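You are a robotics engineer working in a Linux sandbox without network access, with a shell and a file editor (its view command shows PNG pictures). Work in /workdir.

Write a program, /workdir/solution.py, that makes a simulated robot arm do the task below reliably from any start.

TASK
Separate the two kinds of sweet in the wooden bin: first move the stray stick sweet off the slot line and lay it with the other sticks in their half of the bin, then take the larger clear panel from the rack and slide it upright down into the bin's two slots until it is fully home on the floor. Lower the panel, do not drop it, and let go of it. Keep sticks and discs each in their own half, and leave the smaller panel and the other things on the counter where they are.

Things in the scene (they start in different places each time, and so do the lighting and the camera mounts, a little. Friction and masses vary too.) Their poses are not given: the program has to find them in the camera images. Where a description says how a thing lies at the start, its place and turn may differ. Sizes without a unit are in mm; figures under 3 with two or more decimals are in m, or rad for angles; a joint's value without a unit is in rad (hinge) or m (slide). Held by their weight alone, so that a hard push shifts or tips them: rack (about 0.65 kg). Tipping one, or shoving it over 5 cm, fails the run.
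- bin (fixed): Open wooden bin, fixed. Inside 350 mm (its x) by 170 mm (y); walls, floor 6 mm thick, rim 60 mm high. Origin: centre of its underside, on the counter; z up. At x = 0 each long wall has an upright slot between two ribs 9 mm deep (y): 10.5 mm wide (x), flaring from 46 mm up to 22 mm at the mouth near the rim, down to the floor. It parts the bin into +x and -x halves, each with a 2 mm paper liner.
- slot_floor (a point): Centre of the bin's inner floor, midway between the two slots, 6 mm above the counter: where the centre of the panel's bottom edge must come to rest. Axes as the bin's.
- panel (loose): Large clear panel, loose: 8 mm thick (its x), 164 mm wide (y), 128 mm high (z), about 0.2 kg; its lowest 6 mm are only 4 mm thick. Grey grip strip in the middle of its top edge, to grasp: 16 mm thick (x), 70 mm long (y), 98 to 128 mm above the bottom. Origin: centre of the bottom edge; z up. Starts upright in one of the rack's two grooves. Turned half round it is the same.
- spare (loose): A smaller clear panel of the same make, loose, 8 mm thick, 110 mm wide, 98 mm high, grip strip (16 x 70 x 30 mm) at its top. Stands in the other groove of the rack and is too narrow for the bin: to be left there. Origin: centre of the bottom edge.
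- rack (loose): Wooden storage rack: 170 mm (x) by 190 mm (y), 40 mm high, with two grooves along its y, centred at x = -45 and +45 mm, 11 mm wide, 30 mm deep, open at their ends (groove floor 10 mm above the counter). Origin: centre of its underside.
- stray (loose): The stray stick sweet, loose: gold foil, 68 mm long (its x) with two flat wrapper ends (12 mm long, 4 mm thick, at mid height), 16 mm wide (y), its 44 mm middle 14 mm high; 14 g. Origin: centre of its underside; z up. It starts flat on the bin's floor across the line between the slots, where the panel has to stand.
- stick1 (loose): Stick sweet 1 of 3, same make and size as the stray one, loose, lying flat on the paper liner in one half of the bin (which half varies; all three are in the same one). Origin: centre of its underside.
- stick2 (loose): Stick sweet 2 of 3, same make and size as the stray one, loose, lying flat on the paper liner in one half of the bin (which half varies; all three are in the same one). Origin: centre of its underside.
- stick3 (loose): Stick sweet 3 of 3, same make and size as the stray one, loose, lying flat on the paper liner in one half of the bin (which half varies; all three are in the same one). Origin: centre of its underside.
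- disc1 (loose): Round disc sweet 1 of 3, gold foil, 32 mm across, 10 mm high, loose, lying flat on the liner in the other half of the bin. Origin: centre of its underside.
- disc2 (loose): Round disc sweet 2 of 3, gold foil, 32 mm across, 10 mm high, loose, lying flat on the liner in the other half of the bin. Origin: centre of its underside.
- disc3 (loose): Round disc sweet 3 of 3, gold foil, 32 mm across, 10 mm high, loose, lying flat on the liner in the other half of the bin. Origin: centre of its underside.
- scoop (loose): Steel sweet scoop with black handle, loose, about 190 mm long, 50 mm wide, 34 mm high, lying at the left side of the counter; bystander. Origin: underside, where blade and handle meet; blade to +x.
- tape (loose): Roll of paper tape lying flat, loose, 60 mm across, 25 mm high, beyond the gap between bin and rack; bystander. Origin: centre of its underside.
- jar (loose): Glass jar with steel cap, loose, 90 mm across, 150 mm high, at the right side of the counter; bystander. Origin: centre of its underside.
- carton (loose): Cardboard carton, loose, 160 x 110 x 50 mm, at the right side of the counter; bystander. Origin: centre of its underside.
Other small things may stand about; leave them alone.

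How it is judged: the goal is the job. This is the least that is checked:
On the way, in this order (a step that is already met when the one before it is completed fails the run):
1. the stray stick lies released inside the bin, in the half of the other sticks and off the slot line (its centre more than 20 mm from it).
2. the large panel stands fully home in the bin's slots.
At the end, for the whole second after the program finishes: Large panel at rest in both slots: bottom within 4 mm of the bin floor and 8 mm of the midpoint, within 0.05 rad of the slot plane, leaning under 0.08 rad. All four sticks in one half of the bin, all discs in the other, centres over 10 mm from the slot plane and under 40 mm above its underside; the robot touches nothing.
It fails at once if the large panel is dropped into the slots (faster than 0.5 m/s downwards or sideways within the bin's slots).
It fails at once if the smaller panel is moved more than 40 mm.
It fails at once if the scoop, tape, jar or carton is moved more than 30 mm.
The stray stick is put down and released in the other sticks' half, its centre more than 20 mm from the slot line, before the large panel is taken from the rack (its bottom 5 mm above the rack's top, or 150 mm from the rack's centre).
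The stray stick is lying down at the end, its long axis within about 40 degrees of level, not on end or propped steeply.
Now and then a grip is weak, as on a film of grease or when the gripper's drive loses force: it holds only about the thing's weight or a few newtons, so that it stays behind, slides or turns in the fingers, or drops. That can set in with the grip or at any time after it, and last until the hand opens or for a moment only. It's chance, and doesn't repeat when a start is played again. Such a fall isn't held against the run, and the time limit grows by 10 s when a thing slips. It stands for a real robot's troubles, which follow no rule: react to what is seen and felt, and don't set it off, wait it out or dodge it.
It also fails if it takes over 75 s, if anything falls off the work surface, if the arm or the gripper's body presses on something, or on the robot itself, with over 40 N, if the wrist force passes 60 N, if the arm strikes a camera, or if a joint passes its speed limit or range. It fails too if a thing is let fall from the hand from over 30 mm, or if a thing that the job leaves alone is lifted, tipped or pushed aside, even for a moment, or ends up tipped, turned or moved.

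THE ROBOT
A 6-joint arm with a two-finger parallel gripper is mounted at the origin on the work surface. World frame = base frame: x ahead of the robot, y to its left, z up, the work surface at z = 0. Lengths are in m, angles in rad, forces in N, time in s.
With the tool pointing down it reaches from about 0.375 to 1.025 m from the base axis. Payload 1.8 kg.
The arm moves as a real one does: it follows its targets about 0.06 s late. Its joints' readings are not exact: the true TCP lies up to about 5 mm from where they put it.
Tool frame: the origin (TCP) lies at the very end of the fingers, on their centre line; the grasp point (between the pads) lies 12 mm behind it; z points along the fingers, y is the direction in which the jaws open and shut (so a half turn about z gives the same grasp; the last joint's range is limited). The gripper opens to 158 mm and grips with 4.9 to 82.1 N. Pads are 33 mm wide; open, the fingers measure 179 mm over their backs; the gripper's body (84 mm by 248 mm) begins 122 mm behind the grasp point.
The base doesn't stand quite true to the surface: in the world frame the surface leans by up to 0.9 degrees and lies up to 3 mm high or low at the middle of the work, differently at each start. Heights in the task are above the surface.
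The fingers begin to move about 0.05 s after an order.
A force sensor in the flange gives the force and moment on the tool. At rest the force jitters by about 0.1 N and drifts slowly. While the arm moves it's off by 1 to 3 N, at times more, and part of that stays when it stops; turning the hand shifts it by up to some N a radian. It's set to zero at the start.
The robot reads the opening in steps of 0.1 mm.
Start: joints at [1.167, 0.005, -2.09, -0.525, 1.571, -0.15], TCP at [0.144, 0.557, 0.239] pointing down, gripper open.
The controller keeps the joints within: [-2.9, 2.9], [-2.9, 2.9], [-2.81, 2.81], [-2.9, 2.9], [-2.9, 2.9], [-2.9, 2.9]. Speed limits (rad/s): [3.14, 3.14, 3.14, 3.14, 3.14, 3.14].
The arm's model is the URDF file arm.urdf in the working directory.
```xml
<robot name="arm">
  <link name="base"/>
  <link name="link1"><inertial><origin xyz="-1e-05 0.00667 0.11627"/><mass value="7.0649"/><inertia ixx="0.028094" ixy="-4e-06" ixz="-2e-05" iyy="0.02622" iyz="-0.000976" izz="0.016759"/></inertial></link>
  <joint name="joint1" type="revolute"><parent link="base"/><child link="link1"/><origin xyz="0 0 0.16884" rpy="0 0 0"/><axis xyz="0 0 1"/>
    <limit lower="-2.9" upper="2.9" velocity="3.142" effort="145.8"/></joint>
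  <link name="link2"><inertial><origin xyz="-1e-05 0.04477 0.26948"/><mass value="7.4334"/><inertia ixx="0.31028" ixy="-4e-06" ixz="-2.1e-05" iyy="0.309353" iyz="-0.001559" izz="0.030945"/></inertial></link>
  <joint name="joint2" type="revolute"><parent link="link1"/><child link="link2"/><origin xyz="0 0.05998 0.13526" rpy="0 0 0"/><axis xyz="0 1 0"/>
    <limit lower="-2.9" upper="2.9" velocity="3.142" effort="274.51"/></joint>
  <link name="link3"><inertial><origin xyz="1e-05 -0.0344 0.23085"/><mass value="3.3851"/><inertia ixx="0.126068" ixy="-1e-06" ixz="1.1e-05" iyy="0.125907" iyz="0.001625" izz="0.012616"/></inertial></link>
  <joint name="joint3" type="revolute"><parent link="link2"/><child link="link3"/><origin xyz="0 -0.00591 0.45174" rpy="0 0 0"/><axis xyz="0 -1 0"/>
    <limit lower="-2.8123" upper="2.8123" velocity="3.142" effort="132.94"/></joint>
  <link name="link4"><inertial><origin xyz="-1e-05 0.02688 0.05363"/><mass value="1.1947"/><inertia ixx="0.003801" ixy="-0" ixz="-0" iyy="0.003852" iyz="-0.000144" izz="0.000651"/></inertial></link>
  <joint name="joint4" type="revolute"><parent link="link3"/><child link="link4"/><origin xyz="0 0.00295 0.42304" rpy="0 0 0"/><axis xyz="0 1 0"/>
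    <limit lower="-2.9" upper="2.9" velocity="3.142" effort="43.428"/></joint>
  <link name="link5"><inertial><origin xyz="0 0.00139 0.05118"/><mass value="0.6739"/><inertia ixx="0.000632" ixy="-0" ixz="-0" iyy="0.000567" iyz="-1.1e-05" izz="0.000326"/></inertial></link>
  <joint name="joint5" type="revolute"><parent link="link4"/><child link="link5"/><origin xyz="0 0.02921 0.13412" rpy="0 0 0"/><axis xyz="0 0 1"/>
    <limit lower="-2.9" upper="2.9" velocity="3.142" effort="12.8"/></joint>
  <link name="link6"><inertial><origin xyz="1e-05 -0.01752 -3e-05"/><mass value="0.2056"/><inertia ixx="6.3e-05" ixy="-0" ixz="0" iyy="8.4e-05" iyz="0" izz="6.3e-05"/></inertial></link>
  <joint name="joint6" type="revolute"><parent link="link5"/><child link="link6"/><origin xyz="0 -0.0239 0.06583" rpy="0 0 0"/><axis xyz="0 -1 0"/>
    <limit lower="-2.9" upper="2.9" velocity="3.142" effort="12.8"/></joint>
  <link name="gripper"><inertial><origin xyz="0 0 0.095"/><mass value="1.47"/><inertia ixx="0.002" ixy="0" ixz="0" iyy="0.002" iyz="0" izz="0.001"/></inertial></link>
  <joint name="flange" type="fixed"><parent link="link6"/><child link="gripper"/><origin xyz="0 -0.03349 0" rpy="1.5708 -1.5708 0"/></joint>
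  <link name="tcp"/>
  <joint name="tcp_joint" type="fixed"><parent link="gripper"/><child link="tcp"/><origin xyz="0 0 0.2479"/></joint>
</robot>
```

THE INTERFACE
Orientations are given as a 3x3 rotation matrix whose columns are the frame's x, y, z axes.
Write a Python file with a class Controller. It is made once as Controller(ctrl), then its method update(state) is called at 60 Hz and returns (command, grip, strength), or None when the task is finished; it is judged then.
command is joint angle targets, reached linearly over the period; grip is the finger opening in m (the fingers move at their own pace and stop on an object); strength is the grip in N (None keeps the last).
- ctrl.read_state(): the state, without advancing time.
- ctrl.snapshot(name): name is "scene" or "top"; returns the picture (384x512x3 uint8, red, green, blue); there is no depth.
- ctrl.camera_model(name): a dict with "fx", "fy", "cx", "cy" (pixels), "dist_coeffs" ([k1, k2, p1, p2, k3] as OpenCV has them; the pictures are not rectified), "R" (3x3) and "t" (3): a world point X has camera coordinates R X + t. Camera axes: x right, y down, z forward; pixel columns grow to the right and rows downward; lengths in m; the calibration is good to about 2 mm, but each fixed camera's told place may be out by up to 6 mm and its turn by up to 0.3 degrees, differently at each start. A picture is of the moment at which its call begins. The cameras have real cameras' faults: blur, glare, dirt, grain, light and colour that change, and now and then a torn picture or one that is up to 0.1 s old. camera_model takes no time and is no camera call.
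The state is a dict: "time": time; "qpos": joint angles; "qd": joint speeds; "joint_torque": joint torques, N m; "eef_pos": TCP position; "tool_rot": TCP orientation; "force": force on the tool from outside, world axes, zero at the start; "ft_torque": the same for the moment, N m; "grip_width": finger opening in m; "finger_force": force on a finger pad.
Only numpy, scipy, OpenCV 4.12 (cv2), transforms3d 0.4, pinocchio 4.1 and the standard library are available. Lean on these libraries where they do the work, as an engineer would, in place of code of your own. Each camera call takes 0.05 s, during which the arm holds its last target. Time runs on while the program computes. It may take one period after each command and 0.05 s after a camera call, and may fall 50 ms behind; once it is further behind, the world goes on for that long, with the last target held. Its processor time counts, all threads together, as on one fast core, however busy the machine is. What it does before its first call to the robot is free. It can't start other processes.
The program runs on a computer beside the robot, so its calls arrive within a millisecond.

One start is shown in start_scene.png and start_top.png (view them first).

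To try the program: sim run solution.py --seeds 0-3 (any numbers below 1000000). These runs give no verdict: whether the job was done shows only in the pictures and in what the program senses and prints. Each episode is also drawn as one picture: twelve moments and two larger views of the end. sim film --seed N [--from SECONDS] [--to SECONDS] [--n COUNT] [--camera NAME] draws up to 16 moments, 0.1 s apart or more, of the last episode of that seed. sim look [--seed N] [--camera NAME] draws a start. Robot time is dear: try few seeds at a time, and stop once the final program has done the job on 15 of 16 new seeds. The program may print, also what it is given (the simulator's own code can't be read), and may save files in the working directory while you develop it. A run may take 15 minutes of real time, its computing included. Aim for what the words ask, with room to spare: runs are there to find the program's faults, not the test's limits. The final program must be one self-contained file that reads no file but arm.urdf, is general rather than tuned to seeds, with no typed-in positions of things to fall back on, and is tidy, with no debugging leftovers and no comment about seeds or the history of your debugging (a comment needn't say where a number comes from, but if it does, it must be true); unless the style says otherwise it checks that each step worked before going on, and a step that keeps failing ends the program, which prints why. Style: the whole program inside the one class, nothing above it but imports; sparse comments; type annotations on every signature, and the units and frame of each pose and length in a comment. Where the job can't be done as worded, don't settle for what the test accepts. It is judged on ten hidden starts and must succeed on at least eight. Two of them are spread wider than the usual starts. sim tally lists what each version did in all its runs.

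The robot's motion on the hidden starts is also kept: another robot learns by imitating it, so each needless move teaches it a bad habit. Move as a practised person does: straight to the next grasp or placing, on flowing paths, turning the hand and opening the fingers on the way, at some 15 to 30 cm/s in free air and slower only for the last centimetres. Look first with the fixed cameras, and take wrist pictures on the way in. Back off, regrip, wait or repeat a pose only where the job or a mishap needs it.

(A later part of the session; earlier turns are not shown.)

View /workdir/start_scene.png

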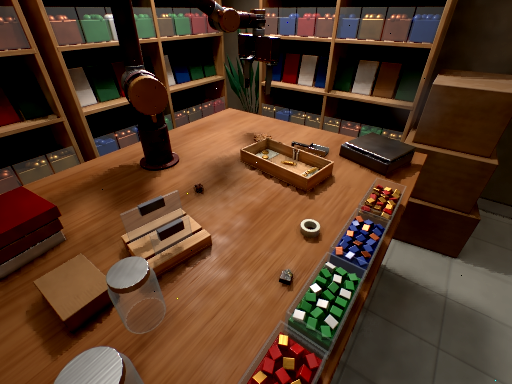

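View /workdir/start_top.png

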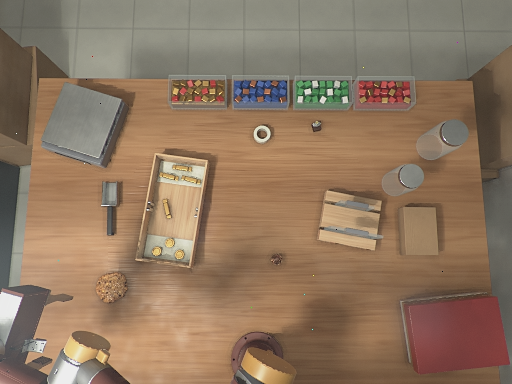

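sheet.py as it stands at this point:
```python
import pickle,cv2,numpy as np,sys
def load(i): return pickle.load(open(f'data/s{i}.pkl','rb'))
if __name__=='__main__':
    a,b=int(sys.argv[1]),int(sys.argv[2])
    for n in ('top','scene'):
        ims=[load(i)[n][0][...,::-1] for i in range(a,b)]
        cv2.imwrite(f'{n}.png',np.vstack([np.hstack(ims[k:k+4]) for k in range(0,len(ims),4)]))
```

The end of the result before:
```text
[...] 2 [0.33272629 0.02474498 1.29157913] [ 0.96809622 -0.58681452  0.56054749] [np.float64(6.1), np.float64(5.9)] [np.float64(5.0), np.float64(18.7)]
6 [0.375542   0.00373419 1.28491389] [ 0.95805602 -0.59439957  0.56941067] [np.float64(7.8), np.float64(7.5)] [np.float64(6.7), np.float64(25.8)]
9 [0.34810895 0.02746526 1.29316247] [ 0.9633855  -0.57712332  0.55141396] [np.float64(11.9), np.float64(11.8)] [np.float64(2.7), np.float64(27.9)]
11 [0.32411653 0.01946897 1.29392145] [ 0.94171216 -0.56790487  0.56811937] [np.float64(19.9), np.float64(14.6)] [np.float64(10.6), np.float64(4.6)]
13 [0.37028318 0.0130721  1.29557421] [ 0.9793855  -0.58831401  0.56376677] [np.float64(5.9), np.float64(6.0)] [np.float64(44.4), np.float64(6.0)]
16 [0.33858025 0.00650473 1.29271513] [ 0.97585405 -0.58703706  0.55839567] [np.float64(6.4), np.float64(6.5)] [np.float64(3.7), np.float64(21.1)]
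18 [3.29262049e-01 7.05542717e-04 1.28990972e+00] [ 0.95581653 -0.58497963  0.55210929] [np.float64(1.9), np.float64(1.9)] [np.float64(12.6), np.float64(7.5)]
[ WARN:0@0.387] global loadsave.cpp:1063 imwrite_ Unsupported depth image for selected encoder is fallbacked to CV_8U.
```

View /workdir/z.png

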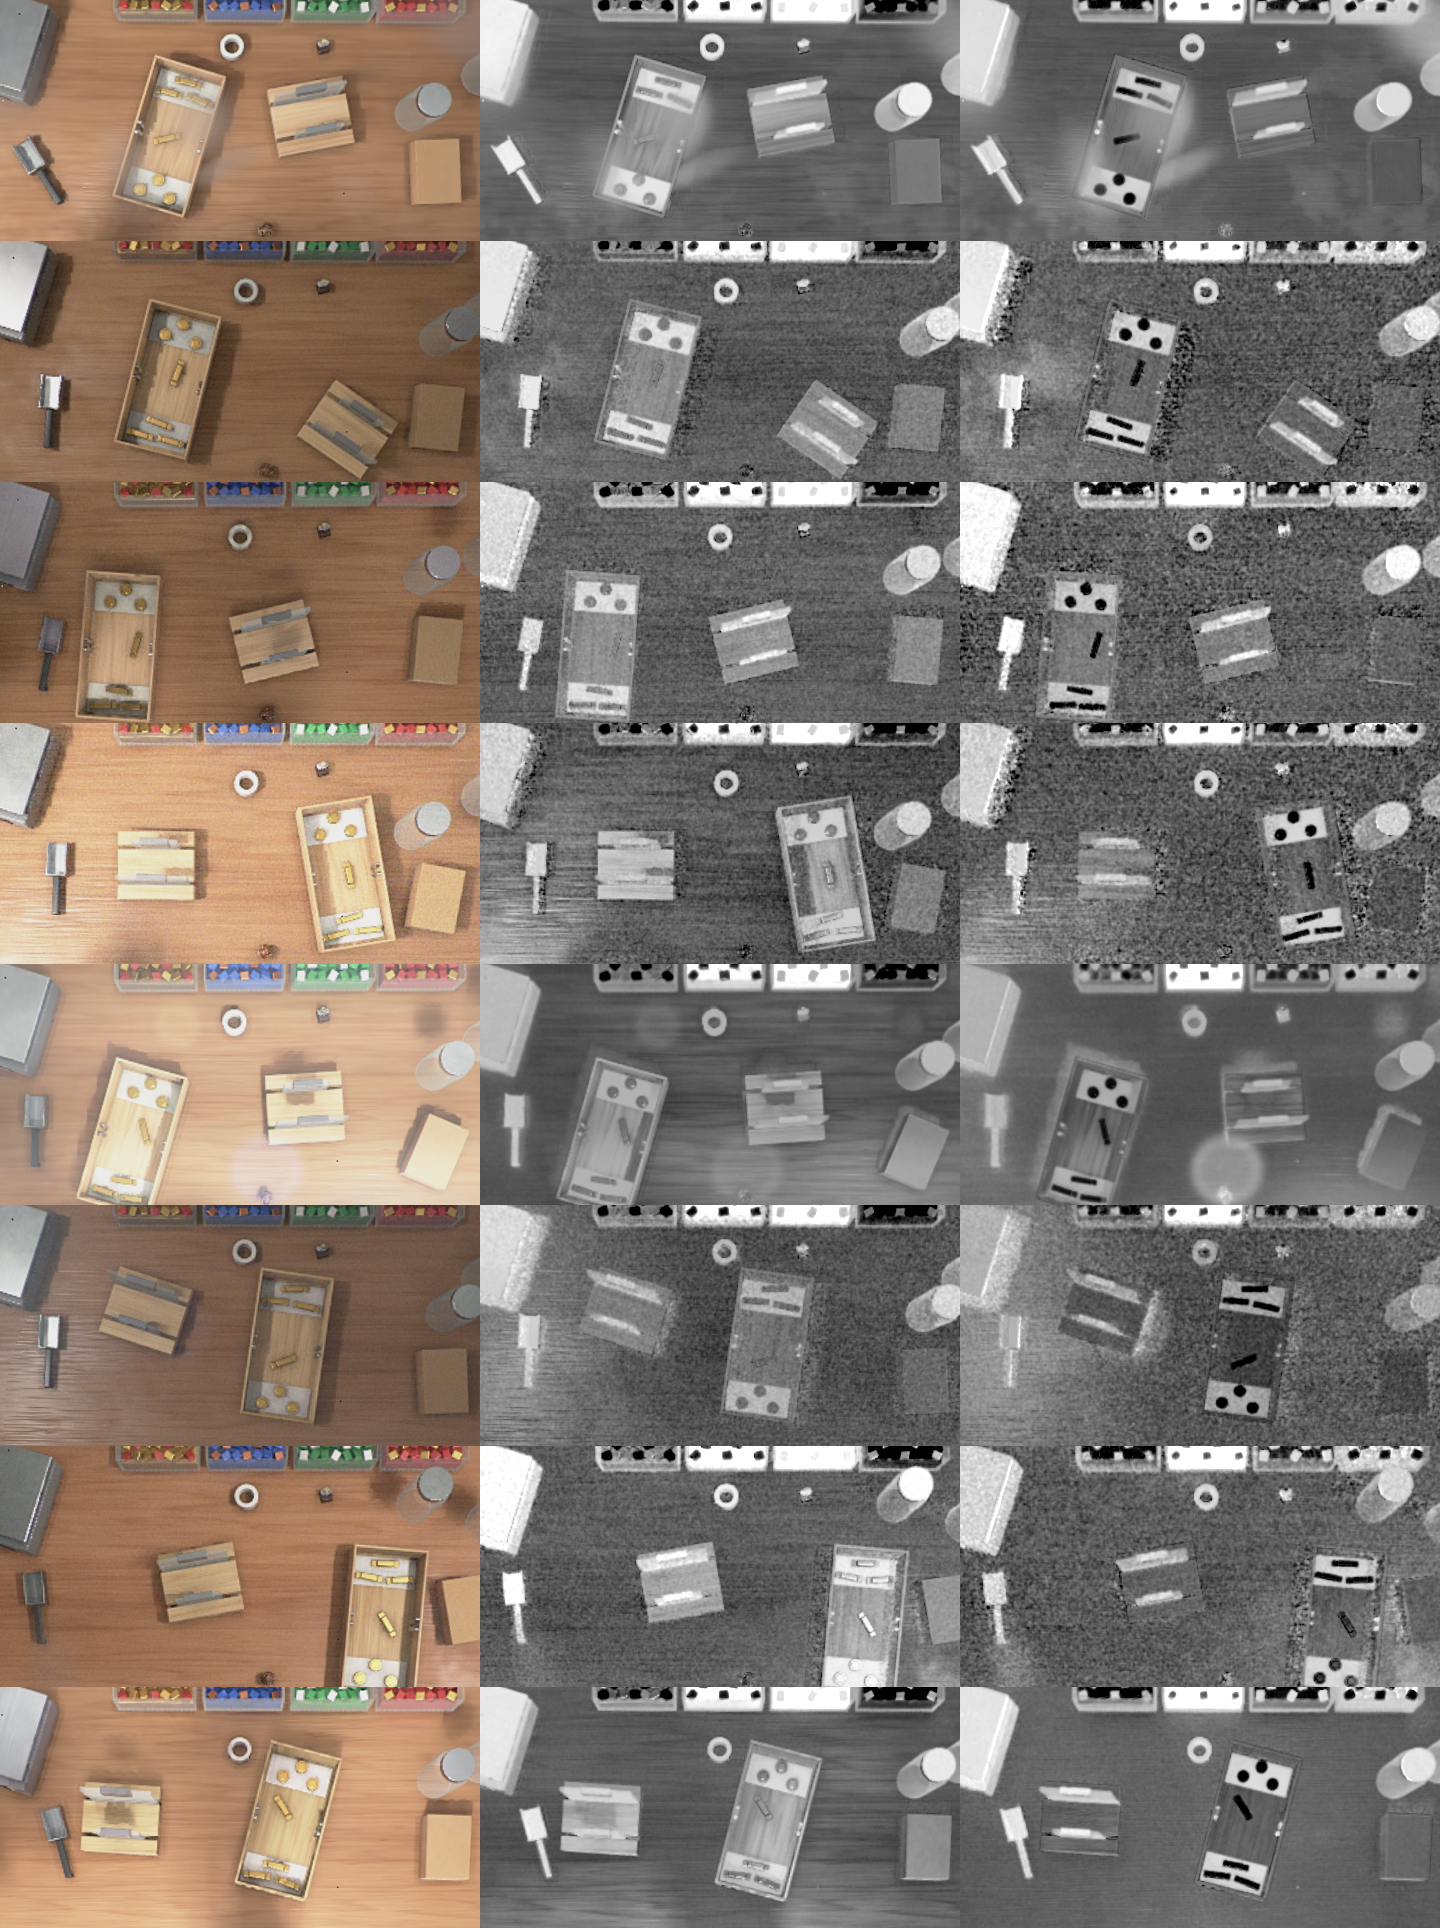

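```bash
cd /workdir; cat > t2.py <<'E'
from sheet import *
out=[]
for i,(a,b,c,e) in {18:((125,150),(250,120),(260,140),(170,170)),19:((180,170),(310,150),(220,125),(105,170))}.items():
    d=load(i)
    cr=lambda n,p,w:cv2.resize(d[n][0][p[1]:p[1]+w,p[0]:p[0]+w,::-1],(900,900),interpolation=cv2.INTER_NEAREST)
    out.append(np.hstack([cr('top',b if i==19 else a,128 if i==19 else 90),cr('scene',e if i==19 else c,128 if i==19 else 90)]))
cv2.imwrite('z.png',np.vstack(out))
E
python3 t2.py
```

View /workdir/z.png

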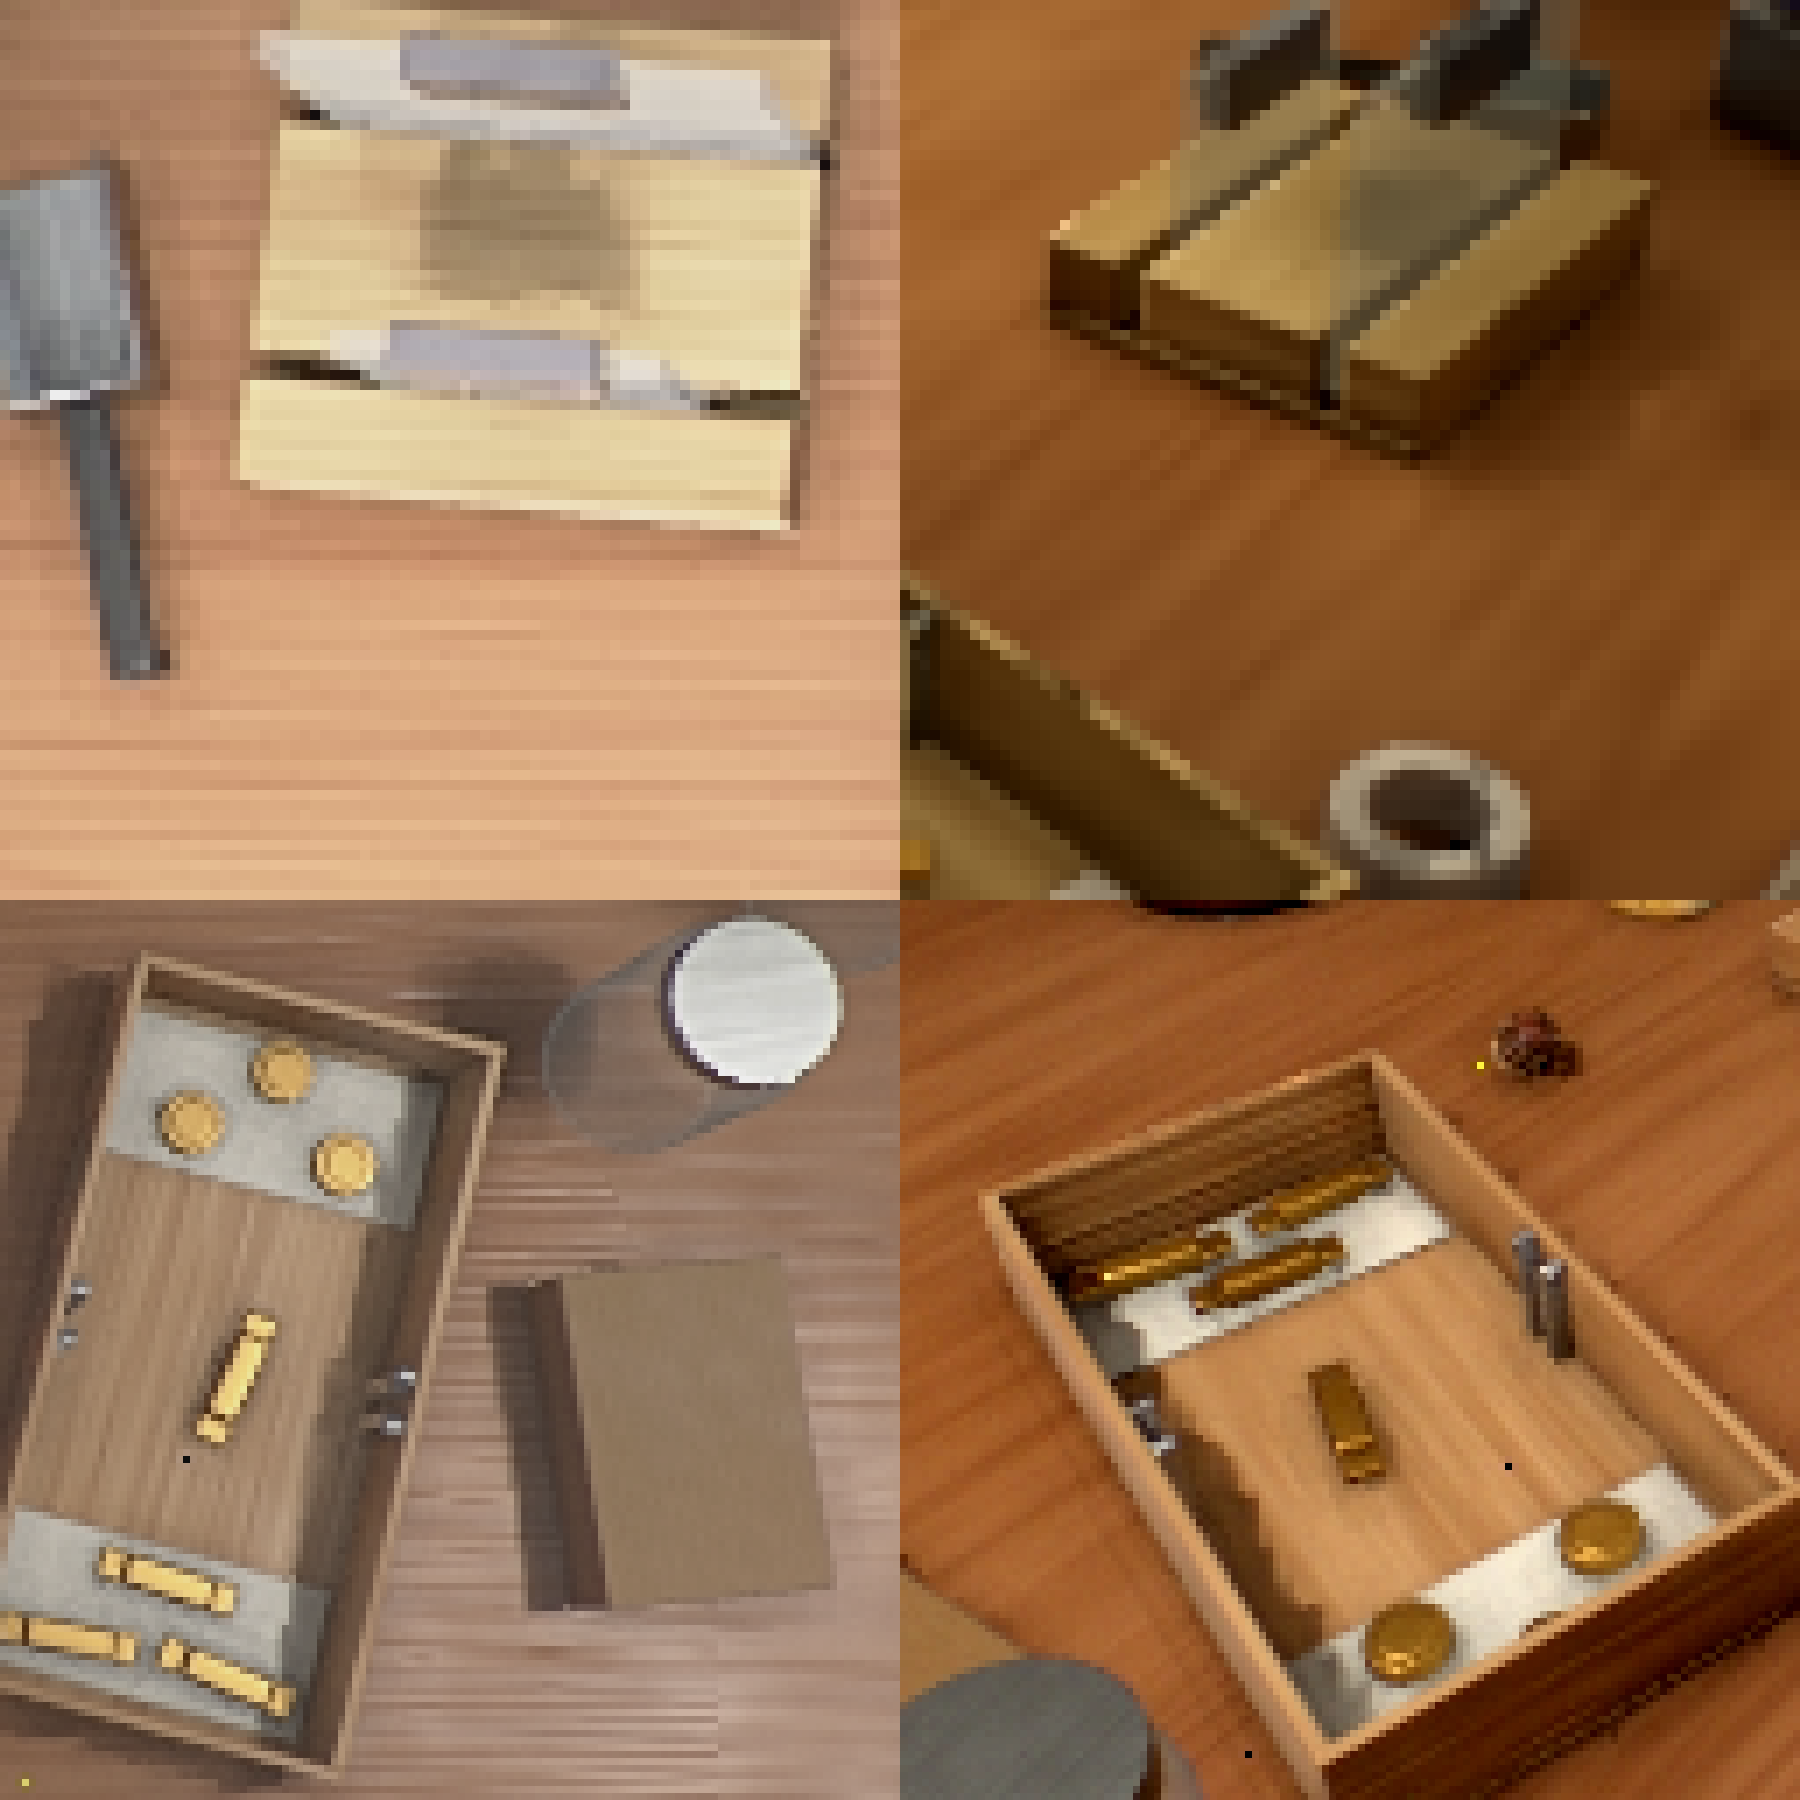

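```bash
cd /workdir; cat > percep.py <<'E'
from collections.abc import Callable
from itertools import product

import cv2
import numpy as np
from scipy.optimize import least_squares
from scipy.spatial.transform import Rotation
from scipy.stats import qmc


class Controller:
    def __init__(self, ctrl: object) -> None:
        cv2.setNumThreads(1)
        self.cams = {name: ctrl.camera_model(name) for name in ("top", "scene")}
        self.ctrl = ctrl

    # ---- geometry

    @staticmethod
    def _place(pose: np.ndarray, points: np.ndarray) -> np.ndarray:
        """Points (m) given in the frame of a pose, expressed in the pose's parent frame."""
        c, s = np.cos(pose[3]), np.sin(pose[3])
        return np.asarray(points) @ np.array([[c, s, 0], [-s, c, 0], [0, 0, 1]]) + pose[:3]

    def _local(self, pose: np.ndarray, points: np.ndarray) -> np.ndarray:
        return self._place(np.array([0, 0, 0, -pose[3]]), np.asarray(points) - pose[:3])

    def _project(self, cam: str, points: np.ndarray) -> np.ndarray:
        m = self.cams[cam]
        p = points @ m["R"].T + m["t"]
        xy = p[..., :2] / p[..., 2:]
        r2 = (xy ** 2).sum(-1, keepdims=True)
        k1, k2, _, _, k3 = m["dist_coeffs"]
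        return xy * (1 + r2 * (k1 + r2 * (k2 + r2 * k3))) * [m["fx"], m["fy"]] + [m["cx"], m["cy"]]

    def _eye(self, cam):
        return -self.cams[cam]["R"].T @ self.cams[cam]["t"]

    # ---- pictures

    def _plan_view(self, image, pose, half, step):
        x, y = np.meshgrid(*[np.arange(-round(h / step), round(h / step) + 1) * step for h in half], indexing="ij")
        grid = np.stack([x, y, 0 * x], -1)
        uv = self._project("top", self._place(pose, grid)).astype(np.float32)
        return cv2.remap(image, uv, None, cv2.INTER_LINEAR, borderMode=cv2.BORDER_REPLICATE), grid

    @staticmethod
    def _hues(image):
        """log(G/R), which is high on pale wood, and log(B/G), low on gold and high on grey."""
        return np.diff(np.log(image + 5), axis=-1)

    def _search(self, image, centre, half, step, templates, yaws):
        """Best (score, pose) of each template over places and yaws in a level plane."""
        reach = np.hypot(*half)
        n = round(reach / step)
        view, grid = self._plan_view(image, centre, (reach, reach), step)
        inside = ((np.abs(grid[..., 0]) <= half[0]) & (np.abs(grid[..., 1]) <= half[1])).astype(np.uint8)
        best = [(-1.0, centre)] * len(templates)
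        for yaw in yaws:
            turn = cv2.getRotationMatrix2D((n, n), -np.degrees(yaw), 1)
            turned, allowed = (cv2.warpAffine(a, turn, a.shape[:2]) for a in (view, inside))
            for k, template in enumerate(templates):
                h, w = template.shape[0] // 2, template.shape[1] // 2
                score = cv2.matchTemplate(turned, template, cv2.TM_CCOEFF_NORMED)
                _, top, _, (col, row) = cv2.minMaxLoc(score, allowed[h:-h, w:-w])
                if top > best[k][0]:
                    frame = centre + [0, 0, 0, yaw]
                    at = self._place(frame, [(row + h - n) * step, (col + w - n) * step, 0])
                    best[k] = top, np.append(at, frame[3])
        return best

    @staticmethod
    def _template(half, step, patches):
        x, y = np.meshgrid(*[np.arange(-round(h / step), round(h / step) + 1) * step for h in half], indexing="ij")
        out = np.zeros(x.shape + (len(patches[0][4]),), np.float32)
        for cx, cy, hx, hy, value in patches:
            cover = np.clip((hx - abs(abs(x) - cx)) / step + 0.5, 0, 1) * np.clip((hy - abs(y - cy)) / step + 0.5, 0, 1)
            out += cover[..., None] * (np.float32(value) - out)
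        return cv2.GaussianBlur(out, (0, 0), 0.6)

    def coarse(self, top):
        hues = self._hues(cv2.GaussianBlur(top, (0, 0), 1.0))
        hues = np.clip(hues - np.median(hues[::4, ::4], axis=(0, 1)), -0.05, 0.3).astype(np.float32)
        step = 0.007
        wood, grey = (0.1, 0.02), (0.22, 0.2)
        bin_ = self._template((0.2, 0.11), step, [(0, 0, 0.181, 0.091, wood), (0.13, 0, 0.042, 0.08, (0.2, 0.12))])
        rack = self._template((0.105, 0.115), step, [(0, 0, 0.085, 0.095, wood), (0.045, 0, 0.012, 0.065, grey)])
        return self._search(hues, np.array([0.6, 0, 0.04, 0]), (0.3, 0.55), step, [bin_, rack], np.radians(np.arange(-90, 90, 6)))
E
cat > t3.py <<'E'
from sheet import *
import percep,time
class C:
    def __init__(s,d): s.d=d
    def camera_model(s,n): return s.d[n+'_cam']
for i in range(20):
    d=load(i);c=percep.Controller(C(d));top=np.mean(d['top'],0).astype(np.float32)
    t=time.process_time();r=c.coarse(top);t=time.process_time()-t
    print(i,round(t,2),[(round(s,2),p.round(3)) for s,p in r])
E
python3 t3.py
```

```text
0 0.28 [(0.74, array([ 0.552,  0.17 ,  0.04 , -0.314])), (0.83, array([ 0.623, -0.174,  0.04 ,  0.209]))]
1 0.27 [(0.82, array([ 0.485, -0.236,  0.04 ,  0.314])), (0.86, array([ 0.451,  0.192,  0.04 , -0.105]))]
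2 0.27 [(0.8, array([ 0.544,  0.176,  0.04 , -0.209])), (0.86, array([ 0.438, -0.271,  0.04 , -0.628]))]
3 0.27 [(0.76, array([ 0.441, -0.298,  0.04 ,  0.105])), (0.65, array([ 0.589,  0.297,  0.04 , -0.105]))]
4 0.25 [(0.81, array([ 0.532,  0.265,  0.04 , -0.314])), (0.89, array([ 0.538, -0.191,  0.04 , -0.105]))]
5 0.27 [(0.77, array([ 0.46 , -0.33 ,  0.04 , -0.105])), (0.75, array([ 0.531,  0.354,  0.04 , -0.314]))]
6 0.28 [(0.81, array([ 0.484,  0.301,  0.04 , -0.105])), (0.85, array([ 0.511, -0.088,  0.04 ,  0.314]))]
7 0.25 [(0.76, array([ 0.525, -0.149,  0.04 , -0.209])), (0.8, array([0.453, 0.226, 0.04 , 0.419]))]
8 0.2 [(0.8, array([0.498, 0.279, 0.04 , 0.209])), (0.89, array([ 0.5  , -0.284,  0.04 , -0.314]))]
9 0.22 [(0.77, array([ 0.519, -0.26 ,  0.04 ,  0.209])), (0.75, array([ 0.552,  0.216,  0.04 , -0.105]))]
10 0.24 [(0.81, array([ 0.549,  0.132,  0.04 , -0.209])), (0.87, array([ 0.501, -0.243,  0.04 ,  0.419]))]
11 0.24 [(0.7, array([ 0.465,  0.265,  0.04 , -0.314])), (0.71, array([ 0.551, -0.161,  0.04 ,  0.   ]))]
12 0.24 [(0.82, array([ 0.535, -0.172,  0.04 , -0.209])), (0.84, array([0.627, 0.348, 0.04 , 0.105]))]
13 0.27 [(0.8, array([ 0.546, -0.114,  0.04 , -0.105])), (0.77, array([ 0.651,  0.248,  0.04 , -0.314]))]
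14 0.26 [(0.6, array([ 0.546, -0.219,  0.04 ,  0.209])), (0.83, array([ 0.564,  0.101,  0.04 , -0.209]))]
15 0.27 [(0.8, array([ 0.505,  0.23 ,  0.04 , -0.314])), (0.79, array([ 0.566, -0.151,  0.04 , -0.314]))]
16 0.26 [(0.81, array([ 0.458, -0.351,  0.04 , -0.105])), (0.86, array([0.568, 0.102, 0.04 , 0.105]))]
17 0.26 [(0.77, array([ 0.542,  0.189,  0.04 , -0.105])), (0.73, array([ 0.448, -0.254,  0.04 , -0.419]))]
18 0.26 [(0.76, array([ 0.56 , -0.12 ,  0.04 , -0.209])), (0.83, array([ 0.582,  0.298,  0.04 , -0.105]))]
19 0.26 [(0.7, array([ 0.474, -0.275,  0.04 , -0.314])), (0.87, array([ 0.476,  0.161,  0.04 , -0.105]))]
```

```bash
cd /workdir; cat >> percep.py <<'E'

    # ---- edge models: (segments N x 2 x 3, opaque boxes M x 2 x 3 as low and high corners), m

    @staticmethod
    def _outline(low, high):
        """The edges of a box, which may be flat."""
        corners = np.unique(np.array(list(product(*zip(low, high))), float), axis=0)
        return [(a, b) for i, a in enumerate(corners) for b in corners[:i] if np.count_nonzero(a != b) == 1]

    @staticmethod
    def _model(edges, solids):
        pieces = []
        for a, b in edges:
            length = np.linalg.norm(b - a)
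            if length > 0.012:
                knots = np.linspace(a, b, max(1, round(length / 0.045)) + 1)
                pieces += list(zip(knots[:-1], knots[1:]))
        return np.array(pieces), np.array(solids, float)

    def _bin_model(self):
        edges = self._outline((-0.181, -0.091, 0), (0.181, 0.091, 0.06))
        edges += self._outline((-0.175, -0.085, 0.006), (0.175, 0.085, 0.06))
        walls = [((x - 0.003, -0.091, 0), (x + 0.003, 0.091, 0.06)) for x in (-0.178, 0.178)]
        walls += [((-0.181, y - 0.003, 0), (0.181, y + 0.003, 0.06)) for y in (-0.088, 0.088)]
        return self._model(edges, walls + [((-0.181, -0.091, 0), (0.181, 0.091, 0.006))])

    def _rack_model(self):
        blocks = [((a, -0.095, 0), (b, 0.095, 0.04)) for a, b in ((-0.085, -0.0505), (-0.0395, 0.0395), (0.0505, 0.085))]
        edges = [e for block in blocks for e in self._outline(*block)]
        return self._model(edges, blocks + [((-0.085, -0.095, 0), (0.085, 0.095, 0.01))])

    def _panel_model(self, width, height):
        strip = ((-0.008, -0.035, height - 0.03), (0.008, 0.035, height))
        plate = ((-0.004, -width / 2, 0.03), (0.004, width / 2, height))
        edges = [e for e in self._outline(*plate) if max(e[0][2], e[1][2]) > 0.03]
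        return self._model(edges + self._outline(*strip), [strip])

    def _profiles(self, cam, image, model, to_world):
        """Visible pieces of a model, their image normals and the edge strength across them."""
        pieces, solids = model
        along = np.linspace(0.08, 0.92, 10)[:, None]
        points = pieces[:, :1] * (1 - along) + pieces[:, 1:] * along
        origin = to_world(np.zeros(3))
        eye = (self._eye(cam) - origin) @ (to_world(np.eye(3)) - origin).T
        ray = (eye - points)[:, :, None, None]
        hits = (solids + [[0.0003], [-0.0003]] - points[:, :, None, None]) / np.where(ray == 0, 1e-9, ray)
        hidden = (hits.min(3).max(-1).clip(0) < hits.max(3).min(-1)).any(-1)
        uv = self._project(cam, to_world(points))
        tangent = uv[:, -1] - uv[:, 0]
        length = np.linalg.norm(tangent, axis=1)
        keep = (hidden.mean(1) < 0.25) & (length > 2)
        normal = tangent[keep, ::-1] * [1, -1] / length[keep, None]
        at = uv[keep, None] + normal[:, None, None] * self.across[:, None, None]
        colours = cv2.remap(image, at.reshape(len(at), -1, 2).astype(np.float32), None, cv2.INTER_CUBIC)
        colours = colours.reshape(len(at), len(self.across), -1, 3).mean(2)
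        slope = np.linalg.norm(np.roll(colours, 2, 1) - np.roll(colours, -2, 1), axis=-1)
        slope[:, :2] = slope[:, -2:] = 0
        slope /= colours.mean((1, 2))[:, None] + 10
        return points[keep].mean(1), normal, slope / (slope + 0.15), np.sqrt(length[keep] / 10)

    across = np.arange(-28, 29) / 4

    def _fit(self, images, model, frame, guess, spread, search=True):
        """Parameters that lay a model's edges on the pictures' edges, and how well they match (0..1)."""
        params, spread = np.array(guess, float), np.array(spread, float)
        n = len(params)
        for stage in range(0 if search else 2, 4):
            jac, strength, weight = [], [], []
            for cam, image in images.items():
                mid, normal, s, w = self._profiles(cam, image, model, lambda p: frame(cam, params, p))
                uv = [self._project(cam, frame(cam, params + d, mid)) for d in np.vstack([np.zeros(n), np.diag(spread) * 0.01])]
                jac.append(((np.array(uv[1:]) - uv[0]) * normal).sum(-1).T * 100)
                strength.append(s)
                weight.append(w)
            jac, strength, weight = np.vstack(jac), np.vstack(strength), np.concatenate(weight)
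            rows = np.arange(len(jac))
            if stage < 2:
                tries = self.scatter[:, :n] * (1, 0.35)[stage]
                index = np.rint((tries @ jac.T - self.across[0]) * 4).astype(int).clip(0, len(self.across) - 1)
                params = params + spread * tries[np.argmax(strength[rows, index] @ weight)]
                continue
            peak = np.argmax(strength * (abs(self.across) <= 1), axis=1)
            a, b, c = (strength[rows, (peak + k)] for k in (-1, 0, 1))
            offset = self.across[peak] + np.clip((a - c) / np.minimum(a - 2 * b + c, -1e-6), -1, 1) / 8
            trust = weight * b ** 2 * (b >= np.maximum(a, c))
            move = np.zeros(n)
            for _ in range(5):
                w = trust / (1 + ((jac @ move - offset) / 0.35) ** 2) / 0.2 ** 2
                move = np.linalg.solve(jac.T * w @ jac + np.eye(n), jac.T * w @ offset - (params - guess) / spread)
            params = params + spread * move
        return params, float(np.average(strength[:, len(self.across) // 2], weights=weight))

    scatter = qmc.Sobol(6, scramble=False).random(2048) * 2 - 1

    def locate(self, images):
        (sb, b), (sr, r) = self.coarse(images["top"])
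        out = {}
        for name, pose, model in (("bin", b, self._bin_model()), ("rack", r, self._rack_model())):
            pose = pose * [1, 1, 0, 1]
            flat = lambda cam, q, p: self._place(np.insert(q, 2, 0), p)
            free = lambda cam, q, p: self._place(q, p)
            q, s = self._fit({"top": images["top"]}, model, flat, pose[[0, 1, 3]], (0.014, 0.014, 0.09))
            top, s = self._fit({"top": images["top"]}, model, free, np.insert(q, 2, 0), (0.004, 0.004, 0.006, 0.01), False)
            scene, s2 = self._fit({"scene": images["scene"]}, model, free, top, (0.012, 0.012, 0.012, 0.01))
            out[name] = {"top": top, "scene": scene, "s": (s, s2)}
        rack = out["rack"]
        fits = {}
        for side, (name, size) in product((-1, 1), (("large", (0.164, 0.128)), ("small", (0.11, 0.098)))):
            def frame(cam, q, p):
                p = np.asarray(p)
                return self._place(rack[cam], p + [side * 0.045 + q[0], q[1], 0.01] + p[..., 2:] * [q[2], 0, 0])
            model = self._panel_model(*size)
            fits[side, name] = self._fit(images, model, frame, (0, 0, 0), (0.002, 0.018, 0.04))
        out["panels"] = fits
        return out
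E
cat > t3.py <<'E'
from sheet import *
import percep,time
np.set_printoptions(suppress=True,linewidth=200)
class C:
    def __init__(s,d): s.d=d
    def camera_model(s,n): return s.d[n+'_cam']
def draw(c,cam,im,models,size=330):
    pts=np.vstack([c._project(cam,f(m[0])).reshape(-1,2) for m,f in models]);ce=(pts.min(0)+pts.max(0))/2;k=size/((pts.max(0)-pts.min(0)).max()+12)
    M=np.array([[k,0,size/2-k*ce[0]],[0,k,size/2-k*ce[1]]]);o=cv2.warpAffine(im.astype(np.uint8)[...,::-1].copy(),M,(size,size),flags=cv2.INTER_CUBIC)
    for m,f in models:
        mid=c._profiles(cam,im,m,f)[0]
        for p in c._project(cam,f(mid))*k+M[:,2]: cv2.circle(o,tuple(int(v*16) for v in p),20,(0,255,0),-1,cv2.LINE_AA,4)
    return o
if __name__=='__main__':
  T=[]
  for i in range(20):
    d=load(i);c=percep.Controller(C(d));ims={n:np.mean(d[n],0).astype(np.float32) for n in('top','scene')}
    t=time.process_time();r=c.locate(ims);t=time.process_time()-t
    f=r['panels'];sc={s:f[s,'large'][1]+f[-s,'small'][1] for s in(-1,1)};s=max(sc,key=sc.get)
    print(i,round(t,2),*[f"{(r[k]['top']*1e3).round(1)} {((r[k]['scene']-r[k]['top'])*1e3).round(1)} {np.round(r[k]['s'],2)}" for k in('bin','rack')],s,round(sc[s]-sc[-s],2),(f[s,'large'][0]*1e3).round(1))
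    for cam in ims:
        T.append(draw(c,cam,ims[cam],[(c._bin_model(),lambda p:c._place(r['bin'][cam],p))]))
        q=f[s,'large'][0]
        T.append(draw(c,cam,ims[cam],[(c._rack_model(),lambda p:c._place(r['rack'][cam],p)),(c._panel_model(.164,.128),lambda p:c._place(r['rack'][cam],p+[s*.045+q[0],q[1],.01]+p[...,2:]*[q[2],0,0]))]))
  cv2.imwrite('z.png',np.vstack([np.hstack(T[k:k+4]) for k in (0,4*5,4*8,4*11,4*13,4*14)]))
E
python3 t3.py
```

View /workdir/z.png

```text
0 0.43 [ 555.9  174.6    5.3 -295.2] [-4.9 -5.6  7.1 -5.5] [0.67 0.66] [ 611.3 -176.7   -0.2  186.1] [-6.6 -2.9  6.1  4.2] [0.69 0.66] 1 0.33 [-1.   6.1  8.8]
1 0.35 [ 489.  -237.5   -5.6  272.3] [  6.4 -11.3   5.5 -11.1] [0.73 0.66] [447.3 189.1  -1.2 -54.1] [  9.8 -17.2   5.3  -2.5] [0.72 0.72] 1 0.37 [-0.9  2.3 25. ]
2 0.41 [ 551.3  179.5    4.6 -246.2] [-9.5  5.4 -6.6  5.4] [0.77 0.75] [ 430.5 -269.6   -1.2 -603.1] [-7.2  1.2 -3.1  9.4] [0.7  0.78] -1 0.36 [-0.2 -1.7  6.7]
3 0.42 [ 446.6 -306.2   -1.4   45.9] [-3.8  4.1 -6.3 14.2] [0.73 0.73] [578.7 295.8  -0.5 -68. ] [-2.5  3.3 -3.   3.6] [0.7  0.62] -1 0.39 [  0.1   7.9 -16. ]
4 0.46 [ 535.2  270.3   -4.5 -260.3] [-1.7  3.3  8.1 -5.9] [0.73 0.75] [ 529.9 -189.6   -3.5 -156.8] [ 6.6 -2.4 17.2  1.8] [0.69 0.78] -1 0.42 [-1.1 -5.3 30.4]
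5 0.41 [ 458.9 -339.1  -10.1 -133.4] [ 3.  -2.1  5.9  6.5] [0.73 0.78] [ 523.5  352.3    0.5 -330.9] [  2.9 -13.8   8.5  13.1] [0.69 0.76] 1 0.31 [-1.  -9.9 17.8]
6 0.36 [488.  301.4   2.2 -75.2] [ 3.3 -0.8  3.2 -4.8] [0.67 0.68] [502.  -83.6   1.4 240.9] [3.9 0.2 4.9 0.9] [0.74 0.65] 1 0.31 [ -0.3 -10.   16.1]
7 0.41 [ 534.3 -149.6   -0.6 -163.7] [-2.4  4.6 -1.6 -1.4] [0.77 0.74] [443.9 218.9  -0.4 451.4] [ 3.5 -1.1  6.6  2.2] [0.76 0.77] 1 0.21 [  1.4  -2.9 -20.8]
8 0.4 [500.4 282.5   0.6 168.9] [ 3.2  6.9 -8.4 -6.3] [0.74 0.6 ] [ 491.2 -280.5    0.4 -292.8] [ 6.5  2.  -3.1  1.2] [0.71 0.7 ] -1 0.37 [-0.8  5.4 16. ]
9 0.37 [ 527.4 -261.1   -1.4  165.2] [-15.1  -1.3   5.   -5.2] [0.62 0.7 ] [547.  212.3  -3.3  -6.3] [-7.5 -8.1  9.6  1.3] [0.69 0.76] -1 0.31 [-0.5 -2.2 14.4]
10 0.38 [ 552.2  137.8    0.3 -216.3] [ 3.3  1.5  4.2 -4.6] [0.77 0.75] [ 499.4 -240.    -4.3  460.9] [5.3 2.3 7.8 5.5] [0.7  0.73] 1 0.35 [-0.8 -5.2  7.2]
11 0.37 [ 464.4  269.2   -3.3 -279.2] [-1.2  3.7 -6.1  2.7] [0.63 0.74] [ 543.1 -161.3    0.9   64.5] [ 2.1 -3.3 -4.4 -2. ] [0.6  0.82] -1 0.44 [-1.  -2.7 10.8]
12 0.43 [ 537.6 -176.5    0.6 -197.6] [-2.   0.6 -8.4  8.5] [0.76 0.6 ] [615.  343.2  -2.2 161.6] [-1.9  3.  -7.9 -2.8] [0.69 0.64] -1 0.31 [-0.   1.9 -5.6]
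13 0.43 [ 546.6 -114.7    0.5 -144.1] [-7.8 -1.3 -3.3 -4.5] [0.75 0.61] [ 638.2  237.8   -1.3 -313.9] [ -3.9 -11.6   5.7   0.9] [0.66 0.67] 1 0.28 [-0.7  8.8 12.9]
14 0.47 [ 545.1 -211.9    2.9  217.6] [-2.9 -1.  -3.2  3.4] [0.72 0.68] [ 555.2  100.    -0.3 -251.1] [-1.7 -1.4  0.8 -1. ] [0.79 0.64] -1 0.39 [-0.7  4.2 -6.2]
15 0.42 [ 508.5  227.6   -0.6 -274.1] [  9.  -21.9  11.8  -4.1] [0.71 0.73] [ 559.4 -150.    -6.8 -315.5] [ 2.5 -6.6  4.1  6.6] [0.75 0.65] 1 0.5 [-1.9  4.5 23.5]
16 0.42 [ 461.  -353.8    6.4  -92.8] [ 5.2  9.6 -8.3 -1.5] [0.68 0.69] [560.7  99.1   0.8 178.4] [ 5.9  8.5 -1.8 -1.1] [0.7  0.66] 1 0.35 [-0.9  5.8 12.3]
17 0.43 [547.  191.8   2.8 -80.4] [ 5.1 -3.2 -4.5  6.7] [0.78 0.7 ] [ 441.4 -245.7   -2.3 -423.4] [ 9.7 -7.3  0.1  1.4] [0.71 0.65] 1 0.45 [0.4 3.2 4.4]
18 0.47 [ 563.8 -117.6   -1.8 -252.8] [ 0.6  0.8 -2.5  4. ] [0.77 0.77] [573.8 299.9  -1.7 -64.5] [ 2.2 -0.8  1.3 -0. ] [0.63 0.79] 1 0.44 [ 1.1 -6.8 -8.6]
19 0.35 [ 475.4 -284.8   -8.6 -262.2] [-10.9  -1.7   4.3   1.8] [0.7  0.56] [ 469.3  164.2   -7.1 -126.9] [-6.  -6.8 11.3  4.4] [0.73 0.61] 1 0.28 [-0.6 -8.  -1.9]
```

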